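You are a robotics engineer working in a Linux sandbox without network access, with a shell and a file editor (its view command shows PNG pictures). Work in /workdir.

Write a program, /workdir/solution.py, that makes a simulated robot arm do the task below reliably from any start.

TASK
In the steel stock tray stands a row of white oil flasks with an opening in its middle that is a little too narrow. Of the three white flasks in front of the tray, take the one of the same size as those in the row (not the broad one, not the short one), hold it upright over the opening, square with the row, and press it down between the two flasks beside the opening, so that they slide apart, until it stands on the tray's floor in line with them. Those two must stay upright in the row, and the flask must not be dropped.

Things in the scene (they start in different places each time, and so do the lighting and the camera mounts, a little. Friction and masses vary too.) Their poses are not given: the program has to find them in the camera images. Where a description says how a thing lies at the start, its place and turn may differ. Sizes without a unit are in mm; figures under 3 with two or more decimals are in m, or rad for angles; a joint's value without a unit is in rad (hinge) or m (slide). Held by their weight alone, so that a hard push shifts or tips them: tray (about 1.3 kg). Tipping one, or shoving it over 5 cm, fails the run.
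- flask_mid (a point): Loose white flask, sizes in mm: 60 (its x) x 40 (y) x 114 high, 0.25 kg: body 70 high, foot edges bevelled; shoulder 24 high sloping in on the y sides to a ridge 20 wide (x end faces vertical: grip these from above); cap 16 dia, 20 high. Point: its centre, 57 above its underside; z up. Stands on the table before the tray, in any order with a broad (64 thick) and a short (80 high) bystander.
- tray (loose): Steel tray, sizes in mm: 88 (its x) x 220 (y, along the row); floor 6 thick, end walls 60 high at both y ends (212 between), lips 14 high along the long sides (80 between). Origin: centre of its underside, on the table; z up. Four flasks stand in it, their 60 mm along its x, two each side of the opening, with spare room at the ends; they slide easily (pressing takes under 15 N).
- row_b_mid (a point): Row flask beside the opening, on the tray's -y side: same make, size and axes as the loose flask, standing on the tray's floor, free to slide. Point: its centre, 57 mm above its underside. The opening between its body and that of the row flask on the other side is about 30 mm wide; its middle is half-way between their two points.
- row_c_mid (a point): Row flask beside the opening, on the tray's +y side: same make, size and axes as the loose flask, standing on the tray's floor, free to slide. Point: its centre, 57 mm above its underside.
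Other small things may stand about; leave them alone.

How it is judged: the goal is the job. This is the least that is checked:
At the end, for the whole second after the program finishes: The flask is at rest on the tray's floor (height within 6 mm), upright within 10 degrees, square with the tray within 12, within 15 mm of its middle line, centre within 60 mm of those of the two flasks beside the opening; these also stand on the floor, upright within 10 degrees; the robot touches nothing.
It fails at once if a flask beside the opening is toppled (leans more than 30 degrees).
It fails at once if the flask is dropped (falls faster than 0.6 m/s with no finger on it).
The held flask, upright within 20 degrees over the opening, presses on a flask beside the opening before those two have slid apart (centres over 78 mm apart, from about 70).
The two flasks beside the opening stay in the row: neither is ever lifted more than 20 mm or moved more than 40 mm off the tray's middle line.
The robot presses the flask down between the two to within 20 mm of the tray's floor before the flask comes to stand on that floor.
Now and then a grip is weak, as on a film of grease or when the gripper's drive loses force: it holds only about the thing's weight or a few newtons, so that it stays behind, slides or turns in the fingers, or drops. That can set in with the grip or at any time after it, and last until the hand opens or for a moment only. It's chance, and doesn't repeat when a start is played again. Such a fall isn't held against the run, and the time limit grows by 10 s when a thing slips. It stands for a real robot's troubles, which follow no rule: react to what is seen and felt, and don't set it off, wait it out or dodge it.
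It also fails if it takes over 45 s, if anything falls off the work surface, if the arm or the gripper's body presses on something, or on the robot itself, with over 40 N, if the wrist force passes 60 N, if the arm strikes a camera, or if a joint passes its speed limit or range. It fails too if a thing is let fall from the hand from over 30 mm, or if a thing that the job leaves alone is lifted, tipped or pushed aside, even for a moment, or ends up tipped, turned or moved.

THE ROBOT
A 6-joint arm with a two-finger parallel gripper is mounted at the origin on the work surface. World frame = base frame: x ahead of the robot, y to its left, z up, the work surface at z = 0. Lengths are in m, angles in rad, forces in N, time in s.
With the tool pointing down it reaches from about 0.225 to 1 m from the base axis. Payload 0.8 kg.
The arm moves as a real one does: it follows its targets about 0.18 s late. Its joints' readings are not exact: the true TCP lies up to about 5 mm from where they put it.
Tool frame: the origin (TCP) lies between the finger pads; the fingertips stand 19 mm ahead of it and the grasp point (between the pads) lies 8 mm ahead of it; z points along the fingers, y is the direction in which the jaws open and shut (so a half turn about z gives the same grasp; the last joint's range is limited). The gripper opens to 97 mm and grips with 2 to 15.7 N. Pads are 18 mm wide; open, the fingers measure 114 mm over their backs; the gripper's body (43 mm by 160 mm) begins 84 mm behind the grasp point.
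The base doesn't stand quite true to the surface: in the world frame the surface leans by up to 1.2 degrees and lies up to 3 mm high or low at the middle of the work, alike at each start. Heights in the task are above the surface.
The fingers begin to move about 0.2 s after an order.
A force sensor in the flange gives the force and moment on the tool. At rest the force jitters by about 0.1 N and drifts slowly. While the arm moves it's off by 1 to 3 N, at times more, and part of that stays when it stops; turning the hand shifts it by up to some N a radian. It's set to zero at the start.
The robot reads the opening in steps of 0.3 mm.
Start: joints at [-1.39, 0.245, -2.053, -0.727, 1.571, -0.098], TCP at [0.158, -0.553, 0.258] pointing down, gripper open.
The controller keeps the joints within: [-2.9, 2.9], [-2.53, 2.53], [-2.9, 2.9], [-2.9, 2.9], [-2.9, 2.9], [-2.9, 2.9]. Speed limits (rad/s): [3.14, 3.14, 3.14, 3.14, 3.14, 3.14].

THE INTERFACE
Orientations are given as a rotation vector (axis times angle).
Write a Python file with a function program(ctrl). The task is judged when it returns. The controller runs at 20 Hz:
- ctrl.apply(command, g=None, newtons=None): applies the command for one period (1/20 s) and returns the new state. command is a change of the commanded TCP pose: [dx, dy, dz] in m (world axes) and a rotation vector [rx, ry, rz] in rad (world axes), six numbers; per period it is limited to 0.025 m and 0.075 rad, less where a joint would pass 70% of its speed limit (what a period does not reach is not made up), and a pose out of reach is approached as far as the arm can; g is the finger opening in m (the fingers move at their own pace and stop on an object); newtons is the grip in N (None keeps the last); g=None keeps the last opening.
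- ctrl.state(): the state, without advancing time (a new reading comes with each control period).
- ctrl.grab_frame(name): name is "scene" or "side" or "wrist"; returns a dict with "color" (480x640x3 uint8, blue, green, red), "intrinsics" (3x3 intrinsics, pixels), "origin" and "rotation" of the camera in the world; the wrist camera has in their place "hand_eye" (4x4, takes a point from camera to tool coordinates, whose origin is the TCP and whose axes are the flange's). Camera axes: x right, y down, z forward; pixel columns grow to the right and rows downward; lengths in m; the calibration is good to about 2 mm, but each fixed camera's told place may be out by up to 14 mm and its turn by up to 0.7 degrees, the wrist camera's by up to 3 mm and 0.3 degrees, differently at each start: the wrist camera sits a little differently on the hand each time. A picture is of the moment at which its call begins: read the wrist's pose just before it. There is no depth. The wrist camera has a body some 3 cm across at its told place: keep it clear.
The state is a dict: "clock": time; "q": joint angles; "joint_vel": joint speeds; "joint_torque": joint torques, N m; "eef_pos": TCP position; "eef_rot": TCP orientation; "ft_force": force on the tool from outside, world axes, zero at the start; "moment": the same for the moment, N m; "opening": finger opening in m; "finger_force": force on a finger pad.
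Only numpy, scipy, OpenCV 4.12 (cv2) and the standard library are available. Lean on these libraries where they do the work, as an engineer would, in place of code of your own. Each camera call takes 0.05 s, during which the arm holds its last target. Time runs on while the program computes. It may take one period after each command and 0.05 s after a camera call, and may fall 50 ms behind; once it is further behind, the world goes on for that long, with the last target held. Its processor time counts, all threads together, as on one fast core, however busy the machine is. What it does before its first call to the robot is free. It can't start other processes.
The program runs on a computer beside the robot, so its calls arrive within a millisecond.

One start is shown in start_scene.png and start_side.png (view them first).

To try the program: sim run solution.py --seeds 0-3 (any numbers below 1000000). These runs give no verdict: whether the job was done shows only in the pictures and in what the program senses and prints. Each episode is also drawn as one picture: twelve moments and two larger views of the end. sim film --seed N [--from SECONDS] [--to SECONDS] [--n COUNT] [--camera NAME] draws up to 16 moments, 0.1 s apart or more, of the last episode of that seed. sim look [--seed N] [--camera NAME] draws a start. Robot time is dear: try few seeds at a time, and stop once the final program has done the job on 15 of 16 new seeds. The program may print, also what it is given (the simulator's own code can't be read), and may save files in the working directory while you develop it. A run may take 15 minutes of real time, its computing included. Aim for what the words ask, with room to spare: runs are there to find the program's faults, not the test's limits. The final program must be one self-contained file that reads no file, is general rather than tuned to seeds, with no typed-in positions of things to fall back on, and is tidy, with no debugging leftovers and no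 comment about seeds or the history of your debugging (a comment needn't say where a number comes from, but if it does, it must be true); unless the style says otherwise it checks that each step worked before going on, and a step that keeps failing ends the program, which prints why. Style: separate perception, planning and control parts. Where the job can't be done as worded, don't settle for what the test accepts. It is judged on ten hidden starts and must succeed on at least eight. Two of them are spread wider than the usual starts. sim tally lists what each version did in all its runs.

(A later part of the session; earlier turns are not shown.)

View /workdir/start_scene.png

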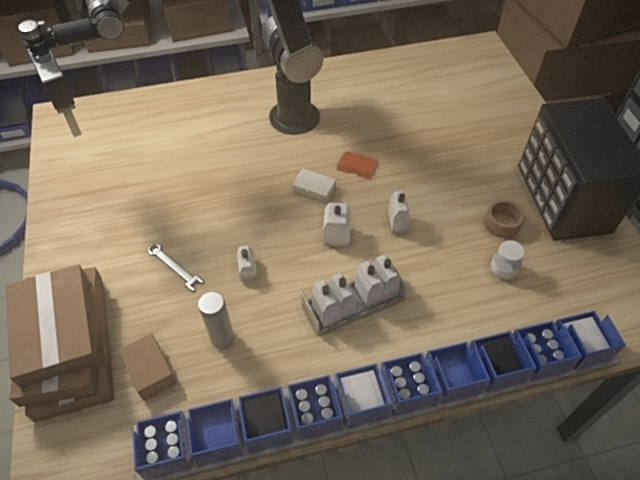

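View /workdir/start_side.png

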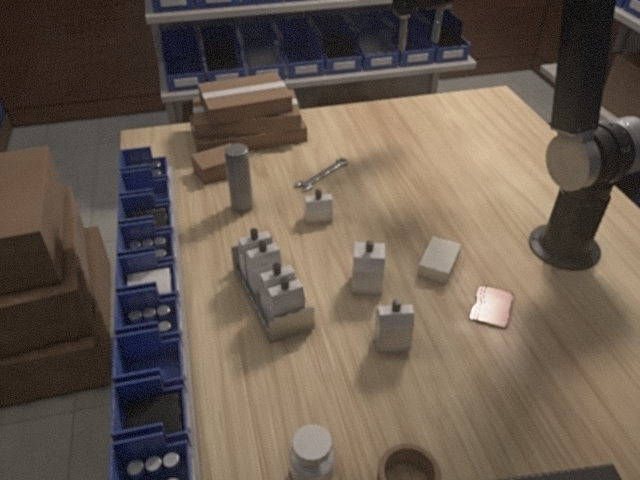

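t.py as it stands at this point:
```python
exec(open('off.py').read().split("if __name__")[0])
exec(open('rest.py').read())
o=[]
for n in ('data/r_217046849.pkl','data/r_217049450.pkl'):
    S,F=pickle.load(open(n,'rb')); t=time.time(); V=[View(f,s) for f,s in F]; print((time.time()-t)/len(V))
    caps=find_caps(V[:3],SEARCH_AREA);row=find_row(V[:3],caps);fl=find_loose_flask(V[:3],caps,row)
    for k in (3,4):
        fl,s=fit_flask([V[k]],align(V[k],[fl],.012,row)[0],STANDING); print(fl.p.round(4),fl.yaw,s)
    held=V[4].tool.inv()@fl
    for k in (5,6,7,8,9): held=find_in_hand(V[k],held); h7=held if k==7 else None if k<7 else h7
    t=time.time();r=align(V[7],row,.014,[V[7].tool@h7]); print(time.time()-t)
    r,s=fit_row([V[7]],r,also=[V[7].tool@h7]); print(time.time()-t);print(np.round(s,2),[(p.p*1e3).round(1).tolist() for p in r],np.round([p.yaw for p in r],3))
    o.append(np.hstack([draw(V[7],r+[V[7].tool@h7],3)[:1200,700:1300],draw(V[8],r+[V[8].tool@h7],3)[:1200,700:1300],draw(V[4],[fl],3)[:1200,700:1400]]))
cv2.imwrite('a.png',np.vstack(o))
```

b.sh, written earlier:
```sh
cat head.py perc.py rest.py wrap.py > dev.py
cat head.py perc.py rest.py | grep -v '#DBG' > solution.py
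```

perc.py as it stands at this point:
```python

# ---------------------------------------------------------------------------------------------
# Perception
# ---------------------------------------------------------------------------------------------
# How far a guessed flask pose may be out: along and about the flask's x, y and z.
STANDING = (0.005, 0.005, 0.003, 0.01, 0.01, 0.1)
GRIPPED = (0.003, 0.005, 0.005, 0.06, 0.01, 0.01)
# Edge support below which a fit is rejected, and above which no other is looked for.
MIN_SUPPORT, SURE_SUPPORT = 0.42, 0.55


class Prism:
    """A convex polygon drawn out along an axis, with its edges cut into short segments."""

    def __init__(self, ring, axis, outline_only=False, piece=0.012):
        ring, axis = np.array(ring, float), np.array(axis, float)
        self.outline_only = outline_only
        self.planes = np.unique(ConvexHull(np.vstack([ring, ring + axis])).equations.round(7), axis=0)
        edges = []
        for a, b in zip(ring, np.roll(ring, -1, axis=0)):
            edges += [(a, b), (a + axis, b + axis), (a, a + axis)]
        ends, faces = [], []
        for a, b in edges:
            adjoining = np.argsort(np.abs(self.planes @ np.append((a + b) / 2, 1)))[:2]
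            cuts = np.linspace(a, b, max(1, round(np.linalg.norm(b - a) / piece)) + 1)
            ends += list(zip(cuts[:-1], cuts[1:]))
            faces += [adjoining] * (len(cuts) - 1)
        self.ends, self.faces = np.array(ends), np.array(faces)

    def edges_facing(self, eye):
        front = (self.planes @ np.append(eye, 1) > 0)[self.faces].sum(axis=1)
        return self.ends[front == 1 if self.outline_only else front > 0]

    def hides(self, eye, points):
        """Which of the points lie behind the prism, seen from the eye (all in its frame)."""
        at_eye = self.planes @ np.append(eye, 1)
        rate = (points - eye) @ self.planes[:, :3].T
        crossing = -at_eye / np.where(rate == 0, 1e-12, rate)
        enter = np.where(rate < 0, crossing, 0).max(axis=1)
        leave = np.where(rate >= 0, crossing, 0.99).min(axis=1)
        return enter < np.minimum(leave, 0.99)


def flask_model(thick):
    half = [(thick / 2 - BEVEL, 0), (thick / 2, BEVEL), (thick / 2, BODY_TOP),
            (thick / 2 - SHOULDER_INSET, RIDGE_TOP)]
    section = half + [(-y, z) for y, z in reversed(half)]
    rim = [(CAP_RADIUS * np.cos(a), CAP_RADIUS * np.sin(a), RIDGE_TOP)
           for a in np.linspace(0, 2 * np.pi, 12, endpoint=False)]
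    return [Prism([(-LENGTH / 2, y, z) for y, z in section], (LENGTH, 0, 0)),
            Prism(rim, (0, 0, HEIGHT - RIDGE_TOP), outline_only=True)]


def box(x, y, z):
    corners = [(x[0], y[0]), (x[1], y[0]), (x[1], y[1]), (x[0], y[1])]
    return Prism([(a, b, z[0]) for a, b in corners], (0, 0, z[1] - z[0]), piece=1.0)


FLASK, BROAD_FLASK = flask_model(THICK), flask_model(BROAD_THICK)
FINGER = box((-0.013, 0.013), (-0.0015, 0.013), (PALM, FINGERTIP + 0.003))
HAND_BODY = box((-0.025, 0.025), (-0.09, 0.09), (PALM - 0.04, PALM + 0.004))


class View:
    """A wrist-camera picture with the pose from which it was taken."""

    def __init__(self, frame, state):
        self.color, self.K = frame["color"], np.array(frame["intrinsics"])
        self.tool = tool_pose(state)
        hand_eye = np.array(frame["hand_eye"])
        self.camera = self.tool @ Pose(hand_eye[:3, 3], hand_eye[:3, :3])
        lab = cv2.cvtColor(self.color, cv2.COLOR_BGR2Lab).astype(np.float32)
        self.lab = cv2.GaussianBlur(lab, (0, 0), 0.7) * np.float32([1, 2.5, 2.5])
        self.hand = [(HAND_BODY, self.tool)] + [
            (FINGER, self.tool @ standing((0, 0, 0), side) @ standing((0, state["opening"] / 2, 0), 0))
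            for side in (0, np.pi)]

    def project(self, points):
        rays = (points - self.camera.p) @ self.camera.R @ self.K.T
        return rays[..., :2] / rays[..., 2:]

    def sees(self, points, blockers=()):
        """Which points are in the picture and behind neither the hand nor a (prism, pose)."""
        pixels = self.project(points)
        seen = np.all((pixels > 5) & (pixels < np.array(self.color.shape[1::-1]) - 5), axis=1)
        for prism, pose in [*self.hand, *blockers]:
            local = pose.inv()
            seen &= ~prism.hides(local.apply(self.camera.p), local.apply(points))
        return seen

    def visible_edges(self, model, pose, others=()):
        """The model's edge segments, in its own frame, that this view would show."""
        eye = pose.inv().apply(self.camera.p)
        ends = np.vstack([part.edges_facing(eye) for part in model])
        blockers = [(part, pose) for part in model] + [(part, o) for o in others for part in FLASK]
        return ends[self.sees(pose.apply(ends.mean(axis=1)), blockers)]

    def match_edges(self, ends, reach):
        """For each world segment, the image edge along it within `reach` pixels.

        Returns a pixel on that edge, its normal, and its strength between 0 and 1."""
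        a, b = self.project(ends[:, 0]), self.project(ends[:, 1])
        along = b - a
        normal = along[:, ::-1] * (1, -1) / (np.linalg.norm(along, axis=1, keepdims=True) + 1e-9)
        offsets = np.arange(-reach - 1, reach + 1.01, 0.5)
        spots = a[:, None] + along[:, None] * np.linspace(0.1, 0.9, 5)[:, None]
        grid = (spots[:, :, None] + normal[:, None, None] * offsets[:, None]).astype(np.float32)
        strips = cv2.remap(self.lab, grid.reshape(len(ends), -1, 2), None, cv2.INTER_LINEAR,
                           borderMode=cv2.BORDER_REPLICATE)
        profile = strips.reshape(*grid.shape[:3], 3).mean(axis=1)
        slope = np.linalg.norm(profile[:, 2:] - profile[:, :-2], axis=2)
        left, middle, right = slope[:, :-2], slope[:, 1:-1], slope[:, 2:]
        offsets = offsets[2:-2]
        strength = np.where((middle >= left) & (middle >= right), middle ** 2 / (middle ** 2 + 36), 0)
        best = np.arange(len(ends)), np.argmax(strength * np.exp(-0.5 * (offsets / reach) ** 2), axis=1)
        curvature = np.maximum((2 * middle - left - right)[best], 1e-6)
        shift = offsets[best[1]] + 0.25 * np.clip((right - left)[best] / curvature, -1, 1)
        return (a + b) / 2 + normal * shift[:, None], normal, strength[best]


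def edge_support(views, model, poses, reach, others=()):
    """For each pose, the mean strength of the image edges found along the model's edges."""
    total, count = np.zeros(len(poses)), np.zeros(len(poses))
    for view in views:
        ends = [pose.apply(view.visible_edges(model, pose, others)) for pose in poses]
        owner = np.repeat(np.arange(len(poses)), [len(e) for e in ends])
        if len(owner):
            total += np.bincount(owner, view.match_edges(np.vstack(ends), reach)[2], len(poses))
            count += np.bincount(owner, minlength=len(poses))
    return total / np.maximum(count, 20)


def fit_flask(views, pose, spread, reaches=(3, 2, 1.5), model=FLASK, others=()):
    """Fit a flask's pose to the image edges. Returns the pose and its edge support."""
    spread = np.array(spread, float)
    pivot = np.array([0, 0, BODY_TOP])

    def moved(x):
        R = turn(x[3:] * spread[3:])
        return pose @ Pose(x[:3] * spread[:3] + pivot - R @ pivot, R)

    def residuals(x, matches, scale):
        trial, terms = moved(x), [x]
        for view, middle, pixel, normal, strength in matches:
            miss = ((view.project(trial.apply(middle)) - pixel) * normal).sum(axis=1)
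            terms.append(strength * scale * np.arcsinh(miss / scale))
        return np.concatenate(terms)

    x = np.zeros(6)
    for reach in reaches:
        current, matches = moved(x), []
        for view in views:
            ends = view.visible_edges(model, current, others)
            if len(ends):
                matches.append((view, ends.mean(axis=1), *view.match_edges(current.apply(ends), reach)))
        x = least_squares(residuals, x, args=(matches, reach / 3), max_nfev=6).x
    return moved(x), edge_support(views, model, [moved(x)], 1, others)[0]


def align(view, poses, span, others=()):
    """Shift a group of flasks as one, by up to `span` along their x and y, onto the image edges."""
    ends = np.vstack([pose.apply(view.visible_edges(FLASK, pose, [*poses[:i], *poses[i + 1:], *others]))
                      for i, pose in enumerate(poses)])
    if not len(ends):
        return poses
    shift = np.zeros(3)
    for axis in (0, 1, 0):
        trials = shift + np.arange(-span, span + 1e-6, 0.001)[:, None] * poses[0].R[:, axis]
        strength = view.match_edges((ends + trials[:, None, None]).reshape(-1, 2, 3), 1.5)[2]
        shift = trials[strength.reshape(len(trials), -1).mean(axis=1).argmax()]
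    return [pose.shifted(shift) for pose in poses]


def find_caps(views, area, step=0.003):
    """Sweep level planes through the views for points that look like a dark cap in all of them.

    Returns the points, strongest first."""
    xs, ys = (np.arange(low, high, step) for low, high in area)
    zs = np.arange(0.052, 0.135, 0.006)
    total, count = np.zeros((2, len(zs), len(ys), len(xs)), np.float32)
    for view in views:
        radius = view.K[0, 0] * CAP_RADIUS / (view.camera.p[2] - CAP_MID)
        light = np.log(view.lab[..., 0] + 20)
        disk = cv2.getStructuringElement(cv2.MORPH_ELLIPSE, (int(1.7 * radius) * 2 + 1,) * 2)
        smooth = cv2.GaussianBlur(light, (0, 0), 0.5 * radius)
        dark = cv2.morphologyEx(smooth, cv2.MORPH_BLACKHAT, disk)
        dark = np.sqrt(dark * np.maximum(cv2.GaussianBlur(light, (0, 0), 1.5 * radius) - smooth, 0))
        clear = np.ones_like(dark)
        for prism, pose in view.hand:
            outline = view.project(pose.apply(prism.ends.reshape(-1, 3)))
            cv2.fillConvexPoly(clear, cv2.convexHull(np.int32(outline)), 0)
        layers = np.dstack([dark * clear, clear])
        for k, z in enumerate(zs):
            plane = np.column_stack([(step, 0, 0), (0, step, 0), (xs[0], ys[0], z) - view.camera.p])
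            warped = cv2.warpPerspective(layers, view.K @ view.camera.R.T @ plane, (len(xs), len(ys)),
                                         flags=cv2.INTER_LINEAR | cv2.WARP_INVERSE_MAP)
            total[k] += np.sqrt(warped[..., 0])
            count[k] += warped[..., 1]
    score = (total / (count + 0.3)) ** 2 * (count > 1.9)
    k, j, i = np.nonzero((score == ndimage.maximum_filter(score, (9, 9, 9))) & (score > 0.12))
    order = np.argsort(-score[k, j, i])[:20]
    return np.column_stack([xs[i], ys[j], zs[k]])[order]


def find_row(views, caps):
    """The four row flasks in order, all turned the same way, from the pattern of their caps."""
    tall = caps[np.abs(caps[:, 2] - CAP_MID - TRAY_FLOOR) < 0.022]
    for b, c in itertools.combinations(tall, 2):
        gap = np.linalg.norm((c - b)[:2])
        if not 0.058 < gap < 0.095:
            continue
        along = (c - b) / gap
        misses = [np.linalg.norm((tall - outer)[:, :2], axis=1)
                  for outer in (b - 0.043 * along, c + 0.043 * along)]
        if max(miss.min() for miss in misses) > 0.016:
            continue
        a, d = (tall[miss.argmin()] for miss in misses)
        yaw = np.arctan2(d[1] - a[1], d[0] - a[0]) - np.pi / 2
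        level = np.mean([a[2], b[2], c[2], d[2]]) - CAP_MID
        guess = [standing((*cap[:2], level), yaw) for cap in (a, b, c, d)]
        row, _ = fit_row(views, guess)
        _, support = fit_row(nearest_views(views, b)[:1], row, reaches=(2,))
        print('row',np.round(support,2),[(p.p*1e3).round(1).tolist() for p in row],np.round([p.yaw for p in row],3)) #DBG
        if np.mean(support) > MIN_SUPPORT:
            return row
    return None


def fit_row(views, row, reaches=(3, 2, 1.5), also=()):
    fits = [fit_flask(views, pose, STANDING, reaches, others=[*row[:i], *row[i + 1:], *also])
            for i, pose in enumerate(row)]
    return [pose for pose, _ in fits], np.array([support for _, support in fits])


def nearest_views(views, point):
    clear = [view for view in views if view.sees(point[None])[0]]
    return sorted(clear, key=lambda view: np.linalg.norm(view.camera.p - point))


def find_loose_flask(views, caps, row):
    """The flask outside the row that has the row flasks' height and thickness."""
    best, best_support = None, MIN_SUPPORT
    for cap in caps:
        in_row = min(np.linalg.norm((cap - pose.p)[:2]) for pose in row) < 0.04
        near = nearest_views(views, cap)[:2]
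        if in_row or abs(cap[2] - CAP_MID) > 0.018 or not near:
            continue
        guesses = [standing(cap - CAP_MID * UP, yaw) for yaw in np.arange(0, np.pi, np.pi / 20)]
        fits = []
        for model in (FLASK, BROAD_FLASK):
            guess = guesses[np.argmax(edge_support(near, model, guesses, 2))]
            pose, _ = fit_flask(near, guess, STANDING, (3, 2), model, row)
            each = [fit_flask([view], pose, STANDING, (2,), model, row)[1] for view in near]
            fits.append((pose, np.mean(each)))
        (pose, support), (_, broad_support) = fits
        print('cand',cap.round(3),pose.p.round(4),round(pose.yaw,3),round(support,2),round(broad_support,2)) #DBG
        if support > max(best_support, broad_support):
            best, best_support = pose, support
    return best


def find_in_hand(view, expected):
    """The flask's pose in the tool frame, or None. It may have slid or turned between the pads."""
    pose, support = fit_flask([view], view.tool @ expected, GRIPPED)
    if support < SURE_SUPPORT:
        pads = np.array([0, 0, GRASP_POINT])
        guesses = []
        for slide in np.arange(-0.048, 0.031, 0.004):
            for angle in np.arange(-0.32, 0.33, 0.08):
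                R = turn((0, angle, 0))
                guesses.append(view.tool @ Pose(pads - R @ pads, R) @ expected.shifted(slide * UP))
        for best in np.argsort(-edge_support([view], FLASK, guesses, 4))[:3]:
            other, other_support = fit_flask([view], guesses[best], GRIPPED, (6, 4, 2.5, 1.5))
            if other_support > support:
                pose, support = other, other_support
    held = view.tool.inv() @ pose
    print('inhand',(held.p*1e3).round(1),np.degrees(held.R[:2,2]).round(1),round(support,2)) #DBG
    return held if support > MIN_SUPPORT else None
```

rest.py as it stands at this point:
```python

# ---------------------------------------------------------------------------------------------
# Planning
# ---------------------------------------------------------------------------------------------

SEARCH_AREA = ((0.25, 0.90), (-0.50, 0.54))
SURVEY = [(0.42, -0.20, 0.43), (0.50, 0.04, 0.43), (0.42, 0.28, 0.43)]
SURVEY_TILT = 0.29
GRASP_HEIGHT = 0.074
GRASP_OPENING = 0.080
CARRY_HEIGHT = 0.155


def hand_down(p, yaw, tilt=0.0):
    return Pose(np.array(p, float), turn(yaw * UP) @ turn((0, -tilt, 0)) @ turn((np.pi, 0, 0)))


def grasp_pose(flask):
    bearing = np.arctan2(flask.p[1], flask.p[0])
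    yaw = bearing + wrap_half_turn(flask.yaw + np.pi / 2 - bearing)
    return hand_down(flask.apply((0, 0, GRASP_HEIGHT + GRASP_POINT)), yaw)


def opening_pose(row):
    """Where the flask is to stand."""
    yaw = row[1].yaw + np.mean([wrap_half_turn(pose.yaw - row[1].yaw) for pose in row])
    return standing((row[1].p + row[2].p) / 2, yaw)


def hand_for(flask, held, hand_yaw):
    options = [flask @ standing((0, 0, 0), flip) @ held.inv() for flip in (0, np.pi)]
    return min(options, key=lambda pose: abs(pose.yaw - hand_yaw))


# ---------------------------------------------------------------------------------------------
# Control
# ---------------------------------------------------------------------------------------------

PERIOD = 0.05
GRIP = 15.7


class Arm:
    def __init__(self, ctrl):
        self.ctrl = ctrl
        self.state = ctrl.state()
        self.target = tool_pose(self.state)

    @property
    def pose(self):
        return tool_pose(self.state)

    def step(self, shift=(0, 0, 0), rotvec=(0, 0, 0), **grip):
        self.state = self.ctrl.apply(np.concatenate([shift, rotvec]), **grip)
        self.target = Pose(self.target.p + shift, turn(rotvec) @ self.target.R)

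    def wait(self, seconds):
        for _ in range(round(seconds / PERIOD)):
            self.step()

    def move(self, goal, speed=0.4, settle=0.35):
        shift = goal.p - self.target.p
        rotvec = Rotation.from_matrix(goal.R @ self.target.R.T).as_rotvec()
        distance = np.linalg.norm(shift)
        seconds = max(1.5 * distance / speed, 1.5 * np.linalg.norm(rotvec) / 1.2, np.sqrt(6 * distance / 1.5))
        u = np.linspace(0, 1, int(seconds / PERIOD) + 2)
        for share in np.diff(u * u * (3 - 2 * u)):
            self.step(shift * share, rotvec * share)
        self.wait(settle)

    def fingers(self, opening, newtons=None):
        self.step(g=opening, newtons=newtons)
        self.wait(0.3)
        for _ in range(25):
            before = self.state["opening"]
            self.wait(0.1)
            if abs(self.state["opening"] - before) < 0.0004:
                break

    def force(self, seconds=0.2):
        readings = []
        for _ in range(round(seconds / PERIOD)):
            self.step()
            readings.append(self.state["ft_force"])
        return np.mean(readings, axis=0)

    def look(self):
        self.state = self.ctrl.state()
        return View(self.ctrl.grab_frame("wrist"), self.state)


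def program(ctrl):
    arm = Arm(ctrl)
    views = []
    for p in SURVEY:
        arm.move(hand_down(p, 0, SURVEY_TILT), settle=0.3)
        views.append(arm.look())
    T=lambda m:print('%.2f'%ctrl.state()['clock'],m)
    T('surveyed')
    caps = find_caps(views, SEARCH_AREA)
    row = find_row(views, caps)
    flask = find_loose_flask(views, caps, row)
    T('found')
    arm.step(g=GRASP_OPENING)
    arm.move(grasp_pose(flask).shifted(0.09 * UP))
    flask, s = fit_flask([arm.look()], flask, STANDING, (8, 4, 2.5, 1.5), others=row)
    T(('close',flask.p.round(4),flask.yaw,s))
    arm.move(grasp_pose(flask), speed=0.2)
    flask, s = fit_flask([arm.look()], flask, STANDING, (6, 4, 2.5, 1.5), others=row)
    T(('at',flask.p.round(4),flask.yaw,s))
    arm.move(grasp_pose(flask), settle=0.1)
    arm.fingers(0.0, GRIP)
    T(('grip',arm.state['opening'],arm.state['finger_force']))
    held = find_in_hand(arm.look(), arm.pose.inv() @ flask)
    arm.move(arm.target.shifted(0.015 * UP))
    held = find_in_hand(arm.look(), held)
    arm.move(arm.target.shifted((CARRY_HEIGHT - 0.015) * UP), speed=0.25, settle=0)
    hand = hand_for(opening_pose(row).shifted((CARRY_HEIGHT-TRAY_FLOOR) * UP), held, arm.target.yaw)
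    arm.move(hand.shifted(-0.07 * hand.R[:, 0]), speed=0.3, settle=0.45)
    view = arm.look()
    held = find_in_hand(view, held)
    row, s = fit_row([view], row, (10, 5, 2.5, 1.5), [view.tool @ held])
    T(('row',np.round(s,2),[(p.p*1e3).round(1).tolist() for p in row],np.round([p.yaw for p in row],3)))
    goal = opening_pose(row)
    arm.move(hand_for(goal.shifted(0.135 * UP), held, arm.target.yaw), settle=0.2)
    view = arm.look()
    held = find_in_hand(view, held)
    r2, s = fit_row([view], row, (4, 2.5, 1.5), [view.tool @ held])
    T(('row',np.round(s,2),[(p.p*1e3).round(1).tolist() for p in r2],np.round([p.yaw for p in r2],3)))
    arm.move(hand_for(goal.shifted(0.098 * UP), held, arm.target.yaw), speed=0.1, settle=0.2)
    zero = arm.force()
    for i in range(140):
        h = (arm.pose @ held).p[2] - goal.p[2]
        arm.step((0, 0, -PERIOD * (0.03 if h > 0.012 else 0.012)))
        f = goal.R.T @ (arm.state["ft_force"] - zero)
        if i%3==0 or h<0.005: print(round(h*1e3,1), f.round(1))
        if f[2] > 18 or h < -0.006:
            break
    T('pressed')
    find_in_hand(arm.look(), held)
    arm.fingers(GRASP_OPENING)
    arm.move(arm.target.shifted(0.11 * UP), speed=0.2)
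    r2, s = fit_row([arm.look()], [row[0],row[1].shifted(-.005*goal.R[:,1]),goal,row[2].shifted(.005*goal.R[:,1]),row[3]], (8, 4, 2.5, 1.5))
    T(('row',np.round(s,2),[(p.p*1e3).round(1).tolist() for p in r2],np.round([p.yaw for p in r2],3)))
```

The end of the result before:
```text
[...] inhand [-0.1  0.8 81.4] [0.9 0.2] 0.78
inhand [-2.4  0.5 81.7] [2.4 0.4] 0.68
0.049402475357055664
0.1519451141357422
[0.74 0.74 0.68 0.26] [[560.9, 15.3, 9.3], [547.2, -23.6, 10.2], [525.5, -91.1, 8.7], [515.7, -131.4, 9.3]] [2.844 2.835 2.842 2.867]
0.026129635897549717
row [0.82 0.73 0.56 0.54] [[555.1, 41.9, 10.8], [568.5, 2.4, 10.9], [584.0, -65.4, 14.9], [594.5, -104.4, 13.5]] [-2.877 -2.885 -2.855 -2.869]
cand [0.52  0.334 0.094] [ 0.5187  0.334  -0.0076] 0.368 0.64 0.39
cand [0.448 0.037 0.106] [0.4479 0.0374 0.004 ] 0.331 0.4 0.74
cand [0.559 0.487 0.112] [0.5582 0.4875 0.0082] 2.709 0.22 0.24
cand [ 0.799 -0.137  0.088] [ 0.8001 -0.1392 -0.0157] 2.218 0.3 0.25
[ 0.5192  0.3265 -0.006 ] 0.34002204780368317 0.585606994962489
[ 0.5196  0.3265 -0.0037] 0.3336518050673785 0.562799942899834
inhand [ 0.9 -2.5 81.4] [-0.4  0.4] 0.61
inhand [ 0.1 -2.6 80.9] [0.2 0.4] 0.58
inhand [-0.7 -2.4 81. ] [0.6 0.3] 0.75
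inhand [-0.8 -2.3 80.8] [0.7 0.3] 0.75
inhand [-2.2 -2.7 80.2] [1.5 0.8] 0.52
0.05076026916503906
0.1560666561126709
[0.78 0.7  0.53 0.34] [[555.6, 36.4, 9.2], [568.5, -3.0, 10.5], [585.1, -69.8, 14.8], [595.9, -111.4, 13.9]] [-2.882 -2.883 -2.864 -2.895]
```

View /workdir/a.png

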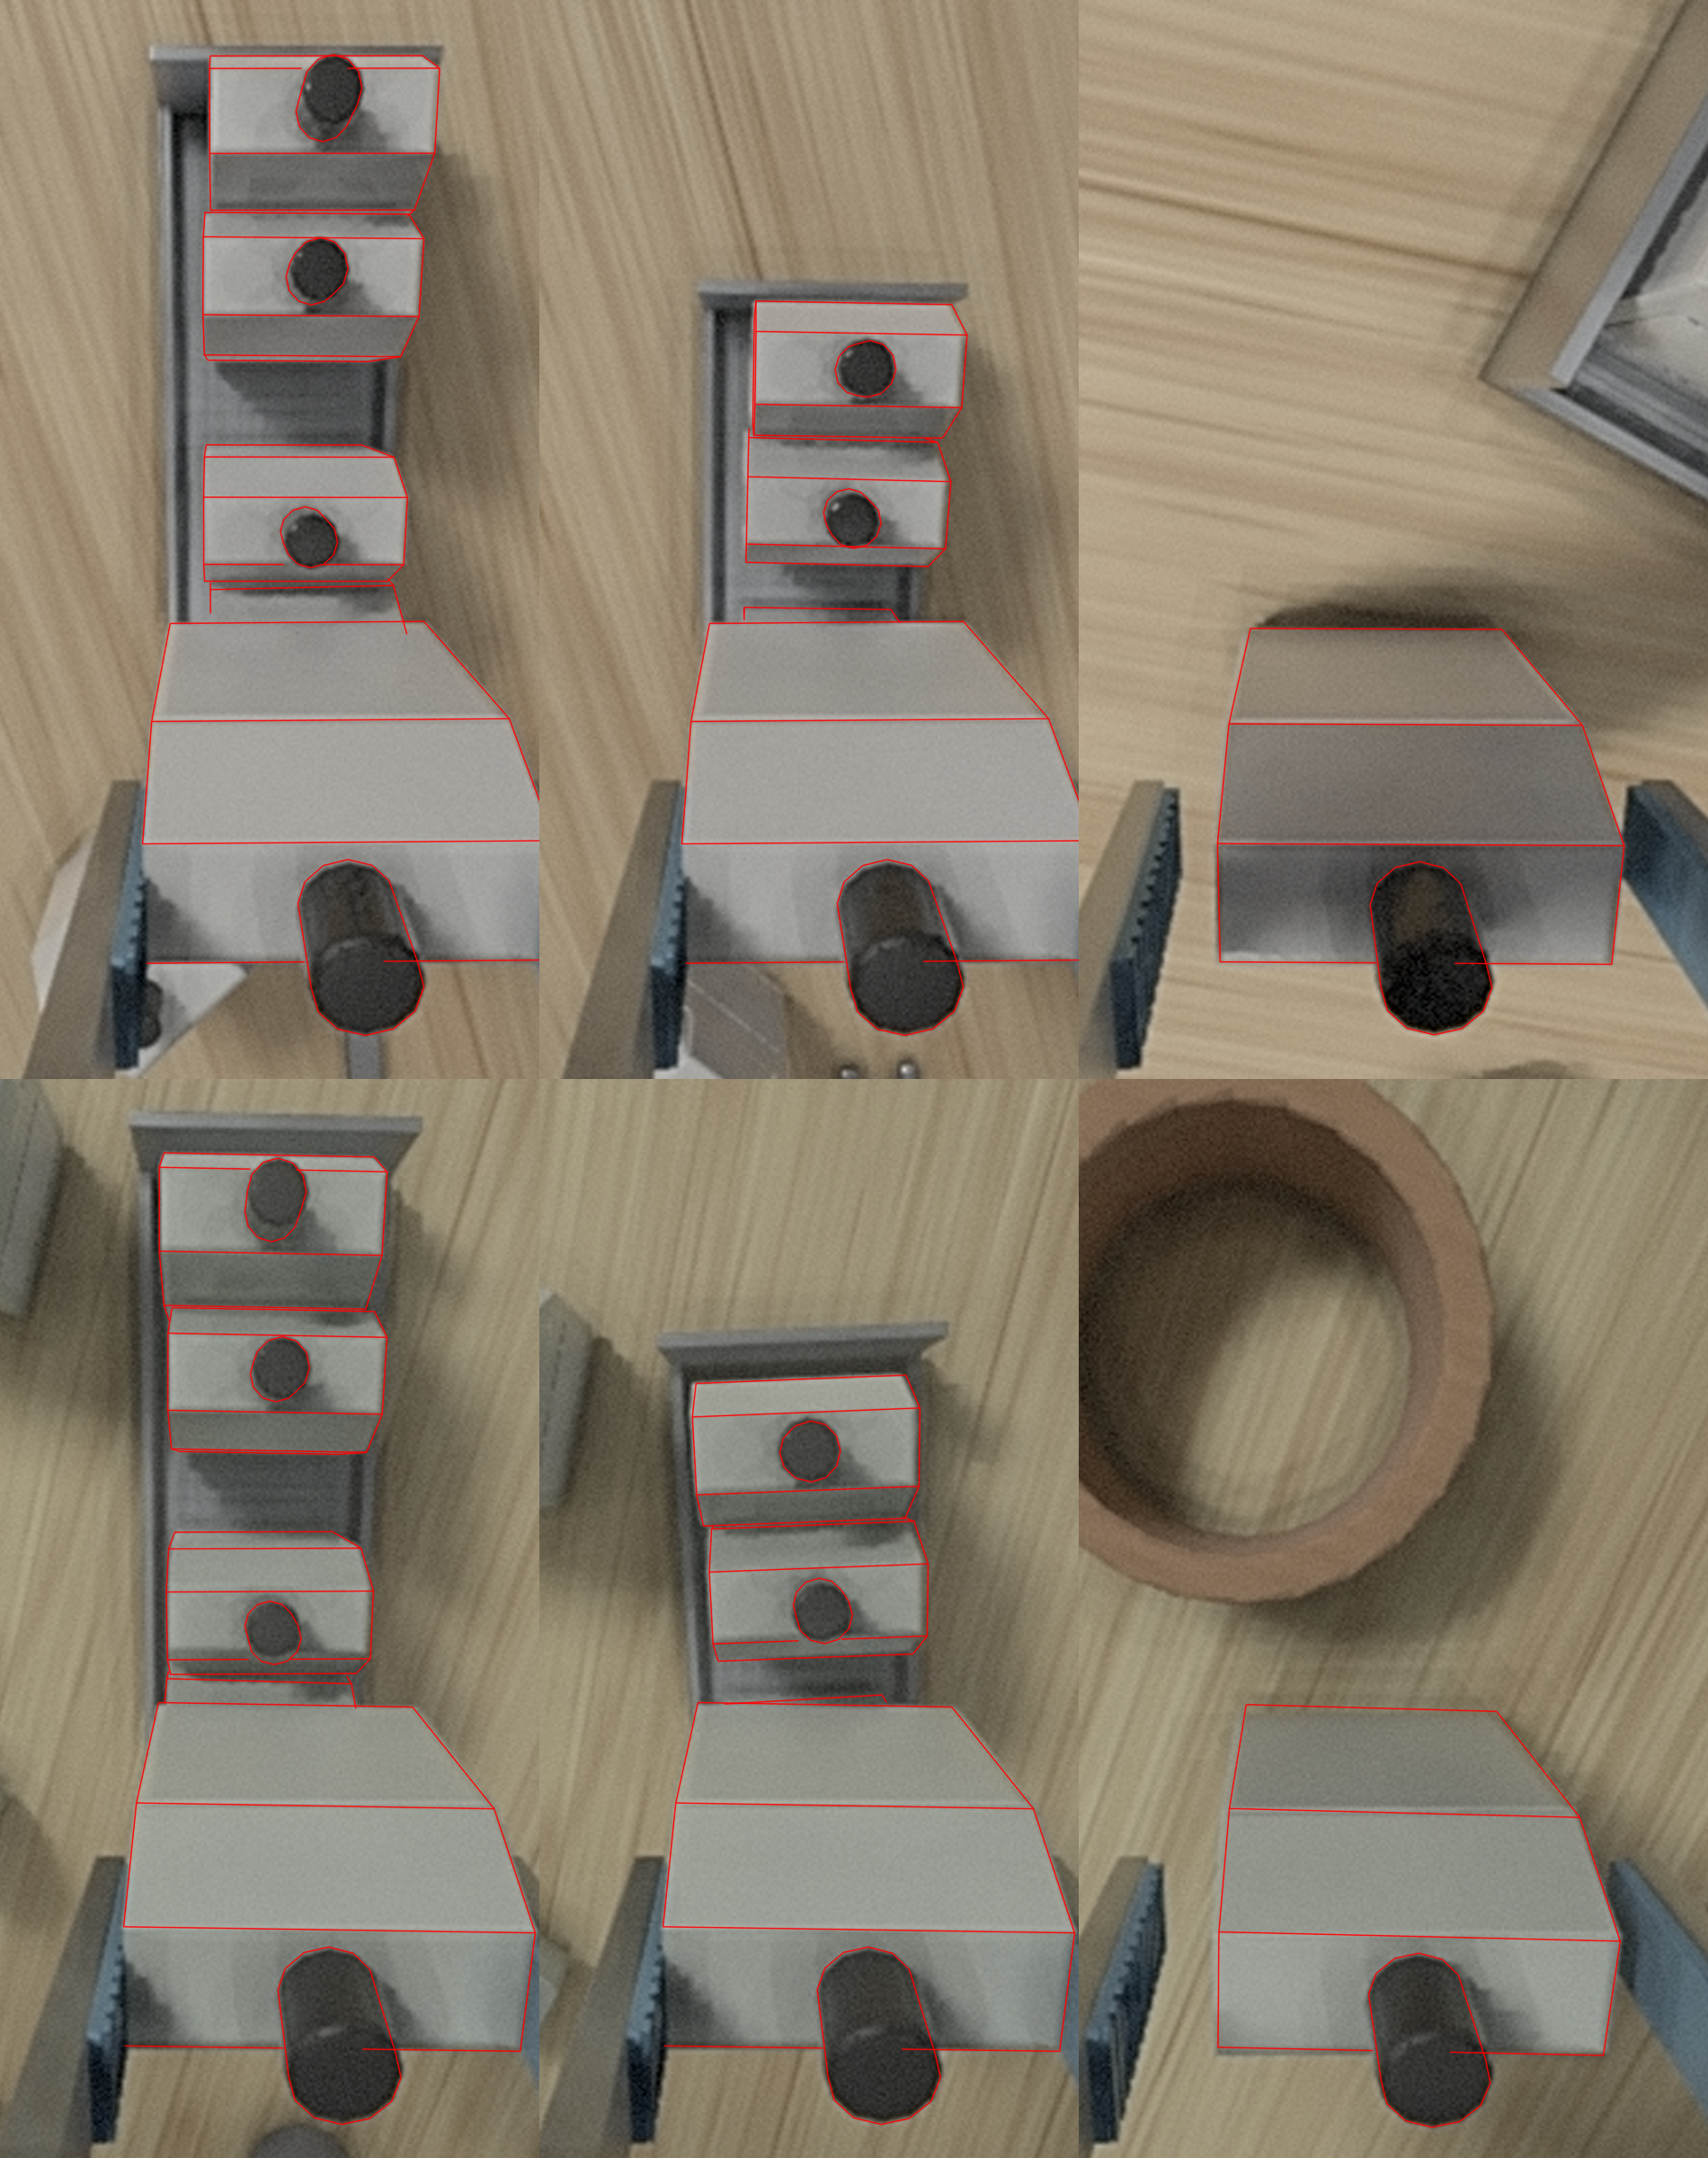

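```bash
cd /workdir; python3 - <<'E'
s=open('perc.py').read()
s=s.replace('''        strength = np.where((middle >= left) & (middle >= right), middle ** 2 / (middle ** 2 + 36), 0)
        best = np.arange(len(ends)), np.argmax(strength * np.exp(-0.5 * (offsets / reach) ** 2), axis=1)
''','''        peaks = np.where((middle >= left) & (middle >= right), middle, 0)
        best = np.arange(len(ends)), np.argmax(peaks * np.exp(-0.5 * (offsets / reach) ** 2), axis=1)
        strength = peaks[best] ** 2 / (peaks[best] ** 2 + 36)
''').replace("normal, strength[best]","normal, strength")
s=s.replace('''def fit_row(views, row, reaches=(3, 2, 1.5), also=()):
''','''def fit_row(views, row, reaches=(3, 2, 1.5), also=()):
    """Fit each flask of the row, starting them all from the same height."""
    level = np.median([pose.p[2] for pose in row])
    row = [standing((*pose.p[:2], level), pose.yaw) for pose in row]
''')
s=s.replace('''def nearest_views''','''def refit_row(view, row, also=()):
    """The row as a close view shows it, with each flask's edge support."""
    row, _ = fit_row([view], align(view, row, 0.014, also), (4, 3), also)
    return fit_row([view], row, also=also)


def refit_flask(view, flask, span, others):
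    """A standing flask as a close view shows it, with its edge support."""
    guess, = align(view, [flask], span, others)
    return max((fit_flask([view], guess, STANDING, reaches, others=others)
                for reaches in ((3, 2, 1.5), (7, 4, 2.5, 1.5))), key=lambda fit: fit[1])


def nearest_views''')
open('perc.py','w').write(s)

s=open('rest.py').read()
s=s[:s.index("def program")]+'''    def press(self, height_of, zero):
        """Go straight down until something stops the hand or the flask should be past the floor.

        `height_of` gives the flask's height over the floor for a hand pose. True if stopped."""
        drag = [0.0]
        while height_of(self.target) > -OVERTRAVEL:
            height = height_of(self.target)
            self.step(-PERIOD * (PRESS_SPEED if height > 0.008 else TOUCH_SPEED) * UP)
            force = self.state["ft_force"] - zero
            if height > 0.008:
                drag = drag[-7:] + [force[2]]
            limit = PRESS_LIMIT if height > 0.008 else min(PRESS_LIMIT, max(np.median(drag), 0) + TOUCH_FORCE)
            if force[2] > limit or np.linalg.norm(force[:2]) > PRESS_LIMIT:
                self.step(min(self.pose.p[2] - self.target.p[2], 0.006) * UP)
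                return True
        self.wait(0.3)
        return self.state["ft_force"][2] - zero[2] > max(np.median(drag), 0) + TOUCH_FORCE


# ---------------------------------------------------------------------------------------------
# The job
# ---------------------------------------------------------------------------------------------

def T(arm,*m): print('%.2f'%arm.ctrl.state()['clock'],*m) #DBG
def R(row,s): return np.round(s,2),[(p.p*1e3).round(1).tolist() for p in row],np.round([p.yaw for p in row],3) #DBG

def survey(arm):
    views = []
    for stops in SURVEYS:
        for p in stops:
            arm.move(hand_down(p, 0, SURVEY_TILT), settle=0.3)
            views.append(arm.look())
        caps = find_caps(views, SEARCH_AREA)
        row = find_row(views, caps)
        flask = row and find_loose_flask(views, caps, row)
        if flask:
            return flask, row
    raise Failure("no loose flask of the row's size found" if row else "the row of flasks was not found")


def has_slipped(before, after):
    if after is None:
        return True
    return np.linalg.norm(after.p - before.p) > 0.005 or after.lean > 0.08


def pick_up(arm, flask, row):
    arm.step(g=GRASP_OPENING)
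    arm.move(grasp_pose(flask).shifted(0.09 * UP))
    flask, support = refit_flask(arm.look(), flask, 0.014, row)
    T(arm,'close',flask.p.round(4),round(flask.yaw,3),support) #DBG
    if support < MIN_SUPPORT:
        raise Failure("the flask is not where it was seen")
    arm.move(grasp_pose(flask), speed=0.2)
    for _ in range(4):
        flask, support = refit_flask(arm.look(), flask, 0.006, row)
        T(arm,'at',flask.p.round(4),round(flask.yaw,3),support) #DBG
        grasp = grasp_pose(flask)
        arm.move(grasp, settle=0.1)
        arm.fingers(0.0, GRIP)
        T(arm,'grip',arm.state['opening'],arm.state['finger_force']) #DBG
        gripped = arm.pose.inv() @ flask
        if abs(arm.state["opening"] - LENGTH) < 0.004:
            arm.move(grasp.shifted(0.015 * UP), settle=0.25)
            held = find_in_hand(arm.look(), gripped)
            if not has_slipped(gripped, held):
                return held
            T(arm,'SLIP at lift') #DBG
            arm.move(grasp, speed=0.05)
        arm.fingers(GRASP_OPENING)
    raise Failure("the flask could not be gripped")


def check_hold(arm, held):
    view = arm.look()
    now = find_in_hand(view, held)
    if has_slipped(held, now): T(arm,'SLIP',arm.state['opening'],arm.state['finger_force']) #DBG
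    if now is None or abs(arm.state["opening"] - LENGTH) > 0.004:
        raise Failure("the flask was lost")
    return view, now


def insert(arm, held, row):
    arm.move(arm.target.shifted((CARRY_HEIGHT - 0.015) * UP), speed=0.25, settle=0)
    hand = hand_for(opening_pose(row).shifted((CARRY_HEIGHT - TRAY_FLOOR) * UP), held, arm.target.yaw)
    arm.move(hand.shifted(-0.07 * hand.R[:, 0]), speed=0.3, settle=0.45)
    view, held = check_hold(arm, held)
    row, support = refit_row(view, row, [view.tool @ held])
    T(arm,'row',*R(row,support)) #DBG
    if min(support[1:3]) < MIN_SUPPORT:
        raise Failure("the flasks beside the opening were not recognised")
    goal = opening_pose(row)
    arm.move(hand_for(goal.shifted(0.13 * UP), held, arm.target.yaw), settle=0.1)
    view, held = check_hold(arm, held)
    arm.move(hand_for(goal.shifted(0.098 * UP), held, arm.target.yaw), speed=0.1, settle=0.1)
    zero = arm.force()
    for _ in range(4):
        stopped = arm.press(lambda hand: (hand @ held).p[2] - goal.p[2], zero)
        view, held = check_hold(arm, held)
        height = (view.tool @ held).p[2] - goal.p[2]
        T(arm,'pressed',stopped,round(height*1e3,1),(arm.state['ft_force']-zero).round(1)) #DBG
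        if height < 0.005:
            return row, goal
    raise Failure("the flask does not go down to the tray's floor")


def let_go(arm, row, goal):
    arm.fingers(GRASP_OPENING)
    arm.move(arm.target.shifted((goal.p[2] + 0.19 - arm.target.p[2]) * UP), speed=0.2)
    view = arm.look()
    five = [goal.shifted(np.sign((row[2].p - row[1].p) @ goal.R[:, 1]) * k * 0.041 * goal.R[:, 1]) for k in range(-2, 3)]
    five, support = refit_row(view, five)
    T(arm,'end',*R(five,support)) #DBG


def program(ctrl):
    arm = Arm(ctrl)
    try:
        flask, row = survey(arm)
        held = pick_up(arm, flask, row)
        row, goal = insert(arm, held, row)
        let_go(arm, row, goal)
    except Failure as failure:
        print("Stopped:", failure)
'''
s=s.replace("SURVEY = [(0.42, -0.20, 0.43), (0.50, 0.04, 0.43), (0.42, 0.28, 0.43)]","SURVEYS = [[(0.42, -0.20, 0.43), (0.50, 0.04, 0.43), (0.42, 0.28, 0.43)],\n           [(0.34, 0.14, 0.40), (0.36, -0.10, 0.40)]]")
s=s.replace("GRIP = 15.7\n","GRIP = 15.7\nPRESS_SPEED, TOUCH_SPEED = 0.035, 0.012\nPRESS_LIMIT, TOUCH_FORCE = 22.0, 6.0\nOVERTRAVEL = 0.010\n")
s=s.replace("self.state)\n\n\n    def press","self.state)\n\n    def press")
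open('rest.py','w').write(s)
E
python3 t.py; sh b.sh; sim run dev.py --seeds 2-7
```

```text
0.018519054759632458
row [0.82 0.73 0.73 0.7 ] [[557.2, 18.9, 9.7], [545.8, -19.5, 11.2], [522.0, -86.7, 10.4], [511.6, -126.3, 9.4]] [2.853 2.844 2.863 2.858]
cand [0.442 0.064 0.106] [0.4382 0.0673 0.002 ] 1.757 0.71 0.42
cand [0.796 0.376 0.094] [ 0.7956  0.3768 -0.0104] 2.085 0.26 0.31
[ 4.387e-01  6.270e-02 -1.000e-04] 1.7521405818674185 0.7665387877533513
[0.4388 0.0615 0.0009] 1.7524405039183226 0.8191989373077045
inhand [-1.8  2.3 82.4] [ 1.5 -0.5] 0.85
inhand [-0.3  2.2 82. ] [ 0.7 -0.5] 0.82
inhand [-0.1  0.9 81.4] [0.9 0.2] 0.71
inhand [-0.1  0.8 81.4] [0.9 0.2] 0.76
inhand [-2.4  0.5 81.7] [2.4 0.4] 0.68
0.03465676307678223
0.11460041999816895
[0.74 0.73 0.68 0.22] [[561.0, 15.3, 9.3], [547.2, -23.7, 9.4], [525.8, -91.2, 9.1], [516.2, -131.4, 10.2]] [2.844 2.836 2.842 2.871]
0.016334360296075993
row [0.82 0.71 0.7  0.75] [[555.1, 41.9, 10.8], [568.5, 2.3, 10.9], [584.0, -65.4, 14.4], [595.1, -104.1, 10.9]] [-2.876 -2.882 -2.853 -2.868]
cand [0.52  0.334 0.094] [ 0.5187  0.334  -0.0077] 0.368 0.65 0.4
cand [0.448 0.037 0.106] [0.4477 0.0374 0.0044] 0.32 0.41 0.74
cand [0.559 0.487 0.112] [0.5582 0.4875 0.0082] 2.706 0.23 0.24
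cand [ 0.799 -0.137  0.088] [ 0.7997 -0.1393 -0.0158] 2.203 0.28 0.25
[ 0.5192  0.3265 -0.006 ] 0.33958957854784033 0.5914777563884854
[ 0.5196  0.3265 -0.0036] 0.3342841686422445 0.5596782670779662
inhand [-0.3 -1.5 82.8] [-0.4  0.1] 0.55
inhand [-0.7 -2.5 80.9] [0.7 0.3] 0.62
inhand [-0.8 -2.3 80.9] [0.7 0.3] 0.75
inhand [-0.7 -2.2 80.8] [0.7 0.2] 0.75
inhand [-2.1 -2.5 80.3] [1.4 0.8] 0.52
0.03520774841308594
0.10950136184692383
[0.8  0.7  0.65 0.17] [[555.2, 35.9, 9.1], [568.2, -3.2, 10.2], [585.4, -69.9, 9.7], [596.6, -110.2, 10.9]] [-2.881 -2.882 -2.884 -2.828]
seed 2: ran (21.69 s, 0.99 s of it while the program computed)
  peaks (forces smoothed over 0.04 s; joint_speed as a share of its limit): {'wrist_N': 8.09, 'joint_speed': 0.41}
  printed:
    row [0.78 0.71 0.49 0.74] [[663.2, 44.7, 9.2], [651.5, 3.0, 4.2], [633.0, -68.1, 6.6], [624.4, -104.9, 8.1]] [2.904 2.839 2.852 2.901]
    cand [0.457 0.139 0.1  ] [ 0.4561  0.1394 -0.0041] 0.034 0.45 0.58
    cand [0.502 0.013 0.106] [0.5035 0.0151 0.0019] 1.433 0.63 0.33
    cand [ 0.799 -0.107  0.088] [ 0.801  -0.1059 -0.0152] 0.903 0.26 0.28
    cand [0.796 0.373 0.088] [ 0.7971  0.3724 -0.0162] 2.383 0.35 0.34
    7.61 close [5.025e-01 1.460e-02 3.000e-04] 1.438 0.6858608393419173
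    8.71 at [0.5025 0.0143 0.    ] 1.428 0.6673099764368751
    9.41 grip 0.060039999999999996 15.648469403386116
    inhand [-2.2  1.2 81.3] [ 1.9 -0.5] 0.67
    inhand [-2.5  1.  82.2] [ 1.5 -0.3] 0.66
    13.22 row [0.74 0.67 0.69 0.42] [[669.8, 43.5, 6.5], [656.4, 3.3, 6.5], [640.3, -65.7, 5.6], [629.7, -103.6, 6.6]] [2.868 2.875 2.905 2.875]
    inhand [-2.7  0.9 82.1] [ 1.6 -0.3] 0.78
    inhand [-5.6  1.1 81.8] [ 3.7 -0.3] 0.53
    18.40 pressed True -0.3 [-1.2  1.5  9.6]
    20.39 end [0.77 0.7  0.75 0.84 0.86] [[669.6, 46.9, 5.8], [656.5, 9.1, 6.1], [649.4, -30.0, 4.7], [638.8, -68.4, 5.9], [628.3, -107.0, 5.7]] [2.883 2.861 2.888 2.886 2.883]
    data/r_217235439.pkl
seed 3: ran (20.95 s, 1.2 s of it while the program computed)
  peaks (forces smoothed over 0.04 s; joint_speed as a share of its limit): {'wrist_N': 8.94, 'joint_speed': 0.53}
  printed:
    row [0.74 0.79 0.75 0.78] [[689.8, -7.8, 4.0], [686.7, 33.7, 8.0], [684.1, 101.6, 10.5], [680.9, 141.6, 3.0]] [0.049 0.036 0.06  0.065]
    cand [0.436 0.232 0.106] [0.4332 0.2331 0.0046] 0.379 0.68 0.8
    cand [0.796 0.376 0.094] [ 0.7953  0.3761 -0.0104] 0.977 0.35 0.33
    cand [0.526 0.025 0.106] [0.5258 0.0271 0.0022] 2.601 0.66 0.46
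    cand [0.562 0.487 0.112] [0.5611 0.4892 0.0083] 1.788 0.3 0.28
    7.65 close [5.262e-01 2.530e-02 3.000e-04] 2.501 0.7468770691385008
    8.75 at [0.5266 0.0248 0.0015] 2.497 0.741969851472161
    9.50 grip 0.060039999999999996 15.63842142932117
    inhand [-1.1 -0.3 81.5] [1.4 0.5] 0.75
    inhand [-1.1  0.  86.2] [1.3 0.2] 0.74
    12.52 row [0.47 0.75 0.71 0.81] [[692.0, -11.4, 8.5], [690.1, 32.1, 8.0], [688.4, 101.2, 7.4], [685.6, 142.9, 7.3]] [0.062 0.05  0.037 0.037]
    inhand [-1.4  0.1 85.9] [1.6 0.1] 0.77
    inhand [-0.4  0.1 86.5] [0.9 0.1] 0.54
    17.71 pressed True -1.2 [-4.4  1.4 10.2]
    19.65 end [0.89 0.86 0.73 0.66 0.37] [[691.6, -12.2, 6.2], [690.2, 27.9, 6.5], [689.7, 68.4, 6.6], [687.6, 107.8, 7.0], [685.1, 151.0, 8.5]] [0.07  0.065 0.059 0.045 0.036]
    data/r_217234098.pkl
seed 4: ran (21.42 s, 0.82 s of it while the program computed)
  peaks (forces smoothed over 0.04 s; joint_speed as a share of its limit): {'wrist_N': 6.69, 'joint_speed': 0.55}
  printed:
    row [0.74 0.67 0.78 0.74] [[681.0, 185.5, 7.9], [668.0, 147.8, 4.8], [648.0, 79.6, 6.8], [636.7, 41.5, 5.0]] [2.87  2.885 2.892 2.89 ]
    cand [0.442 0.055 0.106] [0.4422 0.0537 0.0032] 0.951 0.48 0.73
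    cand [ 0.424 -0.044  0.106] [ 0.4238 -0.0445  0.0028] 2.575 0.67 0.38
    7.62 close [ 0.4219 -0.048  -0.0006] 2.552 0.7133439543747133
    8.77 at [ 0.4219 -0.0491 -0.0006] 2.554 0.8100706674835899
    9.52 grip 0.060039999999999996 15.672492881781181
    inhand [-1.3 -0.  82.6] [1.3 0.3] 0.76
    inhand [-1.9  0.4 82.5] [1.6 0.1] 0.82
    12.68 row [0.63 0.7  0.63 0.42] [[682.4, 185.7, 5.5], [668.8, 146.9, 4.8], [647.8, 80.4, 7.9], [636.7, 41.6, 5.5]] [2.879 2.886 2.888 2.903]
    inhand [-1.2  0.3 83.1] [1.  0.2] 0.75
    inhand [-2.4 -0.3 81.9] [2.2 0.4] 0.62
    18.13 pressed True -3.8 [-2.6  0.8  8.3]
    20.12 end [0.23 0.63 0.66 0.8  0.87] [[676.9, 195.1, 5.6], [671.5, 154.7, 5.8], [658.7, 115.7, 4.4], [649.0, 77.4, 4.8], [638.4, 38.4, 3.6]] [2.869 2.918 2.899 2.896 2.902]
    data/r_217234913.pkl
seed 5: ran (24.99 s, 1.84 s of it while the program computed)
  peaks (forces smoothed over 0.04 s; joint_speed as a share of its limit): {'wrist_N': 8.62, 'joint_speed': 0.52}
  printed:
    row [0.77 0.73 0.73 0.81] [[680.9, -24.8, 6.8], [686.2, 13.0, 8.0], [697.2, 84.3, 8.6], [698.4, 124.6, 8.8]] [-0.12  -0.06  -0.13  -0.133]
    cand [ 0.466 -0.221  0.112] [ 0.465  -0.22    0.0053] 2.132 0.5 0.64
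    cand [0.787 0.097 0.106] [0.7865 0.0982 0.0022] 2.504 0.26 0.3
    cand [0.796 0.37  0.094] [ 0.7974  0.3691 -0.0101] 1.274 0.33 0.27
    cand [0.409 0.22  0.106] [0.4108 0.2228 0.0009] 0.988 0.41 0.35
    row [0.71 0.44 0.78 0.81] [[684.0, -26.4, 9.2], [685.9, 11.2, 2.7], [693.0, 83.3, 11.4], [698.3, 124.0, 9.9]] [-0.128 -0.137 -0.116 -0.114]
    cand [ 0.466 -0.224  0.112] [ 0.467  -0.2231  0.0063] 0.597 0.48 0.8
    cand [0.409 0.22  0.106] [0.405  0.2216 0.0013] 0.836 0.7 0.39
    cand [0.787 0.097 0.106] [0.7863 0.0982 0.0022] 2.505 0.26 0.31
    cand [0.796 0.37  0.094] [ 0.7974  0.3691 -0.0101] 1.274 0.33 0.27
    cand [0.415 0.535 0.112] [0.4175 0.5358 0.0067] 0.904 0.31 0.33
    cand [0.526 0.523 0.112] [0.5246 0.5231 0.0082] 0.773 0.27 0.29
    cand [0.472 0.538 0.1  ] [ 0.4733  0.5389 -0.0049] 0.791 0.27 0.28
    10.99 close [ 0.4022  0.2191 -0.0017] 0.814 0.7615994740157358
    12.09 at [ 0.4019  0.2192 -0.001 ] 0.814 0.7637008875608444
    12.84 grip 0.060039999999999996 15.680292738024946
    inhand [-1.9  2.  82.4] [ 1.2 -0.9] 0.75
    inhand [-1.8  1.7 82.7] [ 1.  -0.7] 0.76
    16.41 row [0.81 0.78 0.73 0.39] [[679.2, -25.9, 5.9], [684.4, 13.1, 5.2], [691.3, 84.0, 4.8], [697.1, 124.7, 5.9]] [-0.14  -0.152 -0.129 -0.128]
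    inhand [-1.5  1.6 82.8] [ 0.8 -0.6] 0.78
    inhand [ 9.7  1.9 87.1] [-7.4 -0.4] 0.46
    21.68 SLIP 0.060039999999999996 15.75086207061986
    21.68 pressed True -5.4 [-3.8  1.1 10. ]
    23.69 end [0.85 0.58 0.8  0.9  0.86] [[679.4, -31.3, 4.5], [684.5, 7.4, 4.3], [688.9, 47.3, 3.9], [693.5, 87.5, 3.7], [698.4, 127.5, 2.7]] [-0.143 -0.134 -0.147 -0.145 -0.147]
    data/r_217240416.pkl
seed 6: ran (22.43 s, 0.68 s of it while the program computed)
  peaks (forces smoothed over 0.04 s; joint_speed as a share of its limit): {'wrist_N': 10.18, 'joint_speed': 0.28}
  printed:
    row [0.77 0.73 0.75 0.77] [[614.0, -116.2, 6.8], [619.9, -76.6, 7.2], [626.1, -7.0, 9.0], [626.5, 33.4, 7.7]] [-0.072 -0.068 -0.077 -0.066]
    cand [0.49  0.007 0.112] [0.4896 0.0076 0.0096] 0.279 0.47 0.7
    cand [ 0.535 -0.32   0.118] [ 0.5341 -0.3182  0.014 ] 1.688 0.59 0.39
    cand [0.796 0.373 0.094] [ 0.7962  0.3725 -0.0106] 2.097 0.32 0.29
    8.28 close [ 0.5384 -0.3237  0.0071] 1.64 0.641548133184833
    9.43 at [ 0.5374 -0.3249  0.0048] 1.642 0.6724605313756249
    10.22 grip 0.060039999999999996 15.694642011076212
    inhand [-1.9  1.3 83. ] [ 1.3 -0.1] 0.69
    inhand [-2.   1.3 82.6] [ 1.6 -0.1] 0.7
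    14.00 row [0.36 0.6  0.7  0.71] [[618.7, -118.2, 7.5], [624.0, -77.7, 7.7], [630.7, -8.6, 8.8], [631.6, 32.6, 8.5]] [-0.062 -0.074 -0.09  -0.086]
    inhand [-1.   0.8 82. ] [1.2 0.1] 0.75
    inhand [-1.   0.4 82.6] [1.1 0.5] 0.55
    19.14 pressed True 0.2 [-5.1  1.3 11.8]
    21.13 end [0.85 0.77 0.68 0.64 0.74] [[617.4, -122.3, 7.3], [623.7, -82.3, 7.7], [628.2, -42.4, 6.7], [630.7, -2.4, 6.9], [631.4, 37.4, 8.2]] [-0.066 -0.08  -0.086 -0.062 -0.081]
    data/r_217265830.pkl
seed 7: ran (21.61 s, 0.51 s of it while the program computed)
  peaks (forces smoothed over 0.04 s; joint_speed as a share of its limit): {'wrist_N': 7.65, 'joint_speed': 0.46}
  printed:
    row [0.76 0.7  0.66 0.73] [[642.3, 32.0, 6.8], [649.8, 71.1, 5.1], [665.1, 140.4, 5.8], [674.6, 178.5, 0.5]] [-0.164 -0.156 -0.162 -0.171]
    cand [ 0.511 -0.248  0.112] [ 0.5099 -0.248   0.0062] 2.566 0.72 0.41
    cand [0.778 0.358 0.112] [0.7764 0.3592 0.0075] 2.363 0.39 0.28
    7.99 close [ 0.5129 -0.2521  0.0035] 2.569 0.7304053900222625
    9.09 at [ 0.5128 -0.2527  0.0039] 2.569 0.7850983912294561
    9.79 grip 0.060039999999999996 15.66628698174327
    inhand [-1.9 -0.9 83. ] [1.5 0.2] 0.82
    inhand [-1.3 -1.  82.5] [1.5 0.2] 0.77
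    13.37 row [0.47 0.67 0.75 0.77] [[645.5, 30.6, 5.3], [654.6, 69.7, 6.1], [667.1, 138.1, 5.7], [677.2, 179.2, 5.2]] [-0.165 -0.166 -0.175 -0.172]
    inhand [-1.2 -0.9 82.7] [1.4 0.1] 0.8
    inhand [-1.6 -1.3 83. ] [1.5 0.4] 0.62
    18.37 pressed True 0.4 [-3.7  1.6  9.4]
    20.31 end [0.85 0.84 0.7  0.78 0.42] [[645.2, 26.2, 5.5], [653.4, 65.5, 5.4], [662.2, 105.3, 5.1], [668.2, 143.5, 5.3], [672.4, 183.6, 6.2]] [-0.149 -0.161 -0.167 -0.169 -0.176]
    data/r_217264897.pkl
seed 2 drawn, picture: /workdir/pics/film_12_2.png
seed 3 drawn, picture: /workdir/pics/film_12_3.png
seed 4 drawn, picture: /workdir/pics/film_12_4.png
seed 5 drawn, picture: /workdir/pics/film_12_5.png
seed 6 drawn, picture: /workdir/pics/film_12_6.png
seed 7 drawn, picture: /workdir/pics/film_12_7.png
6 run
```

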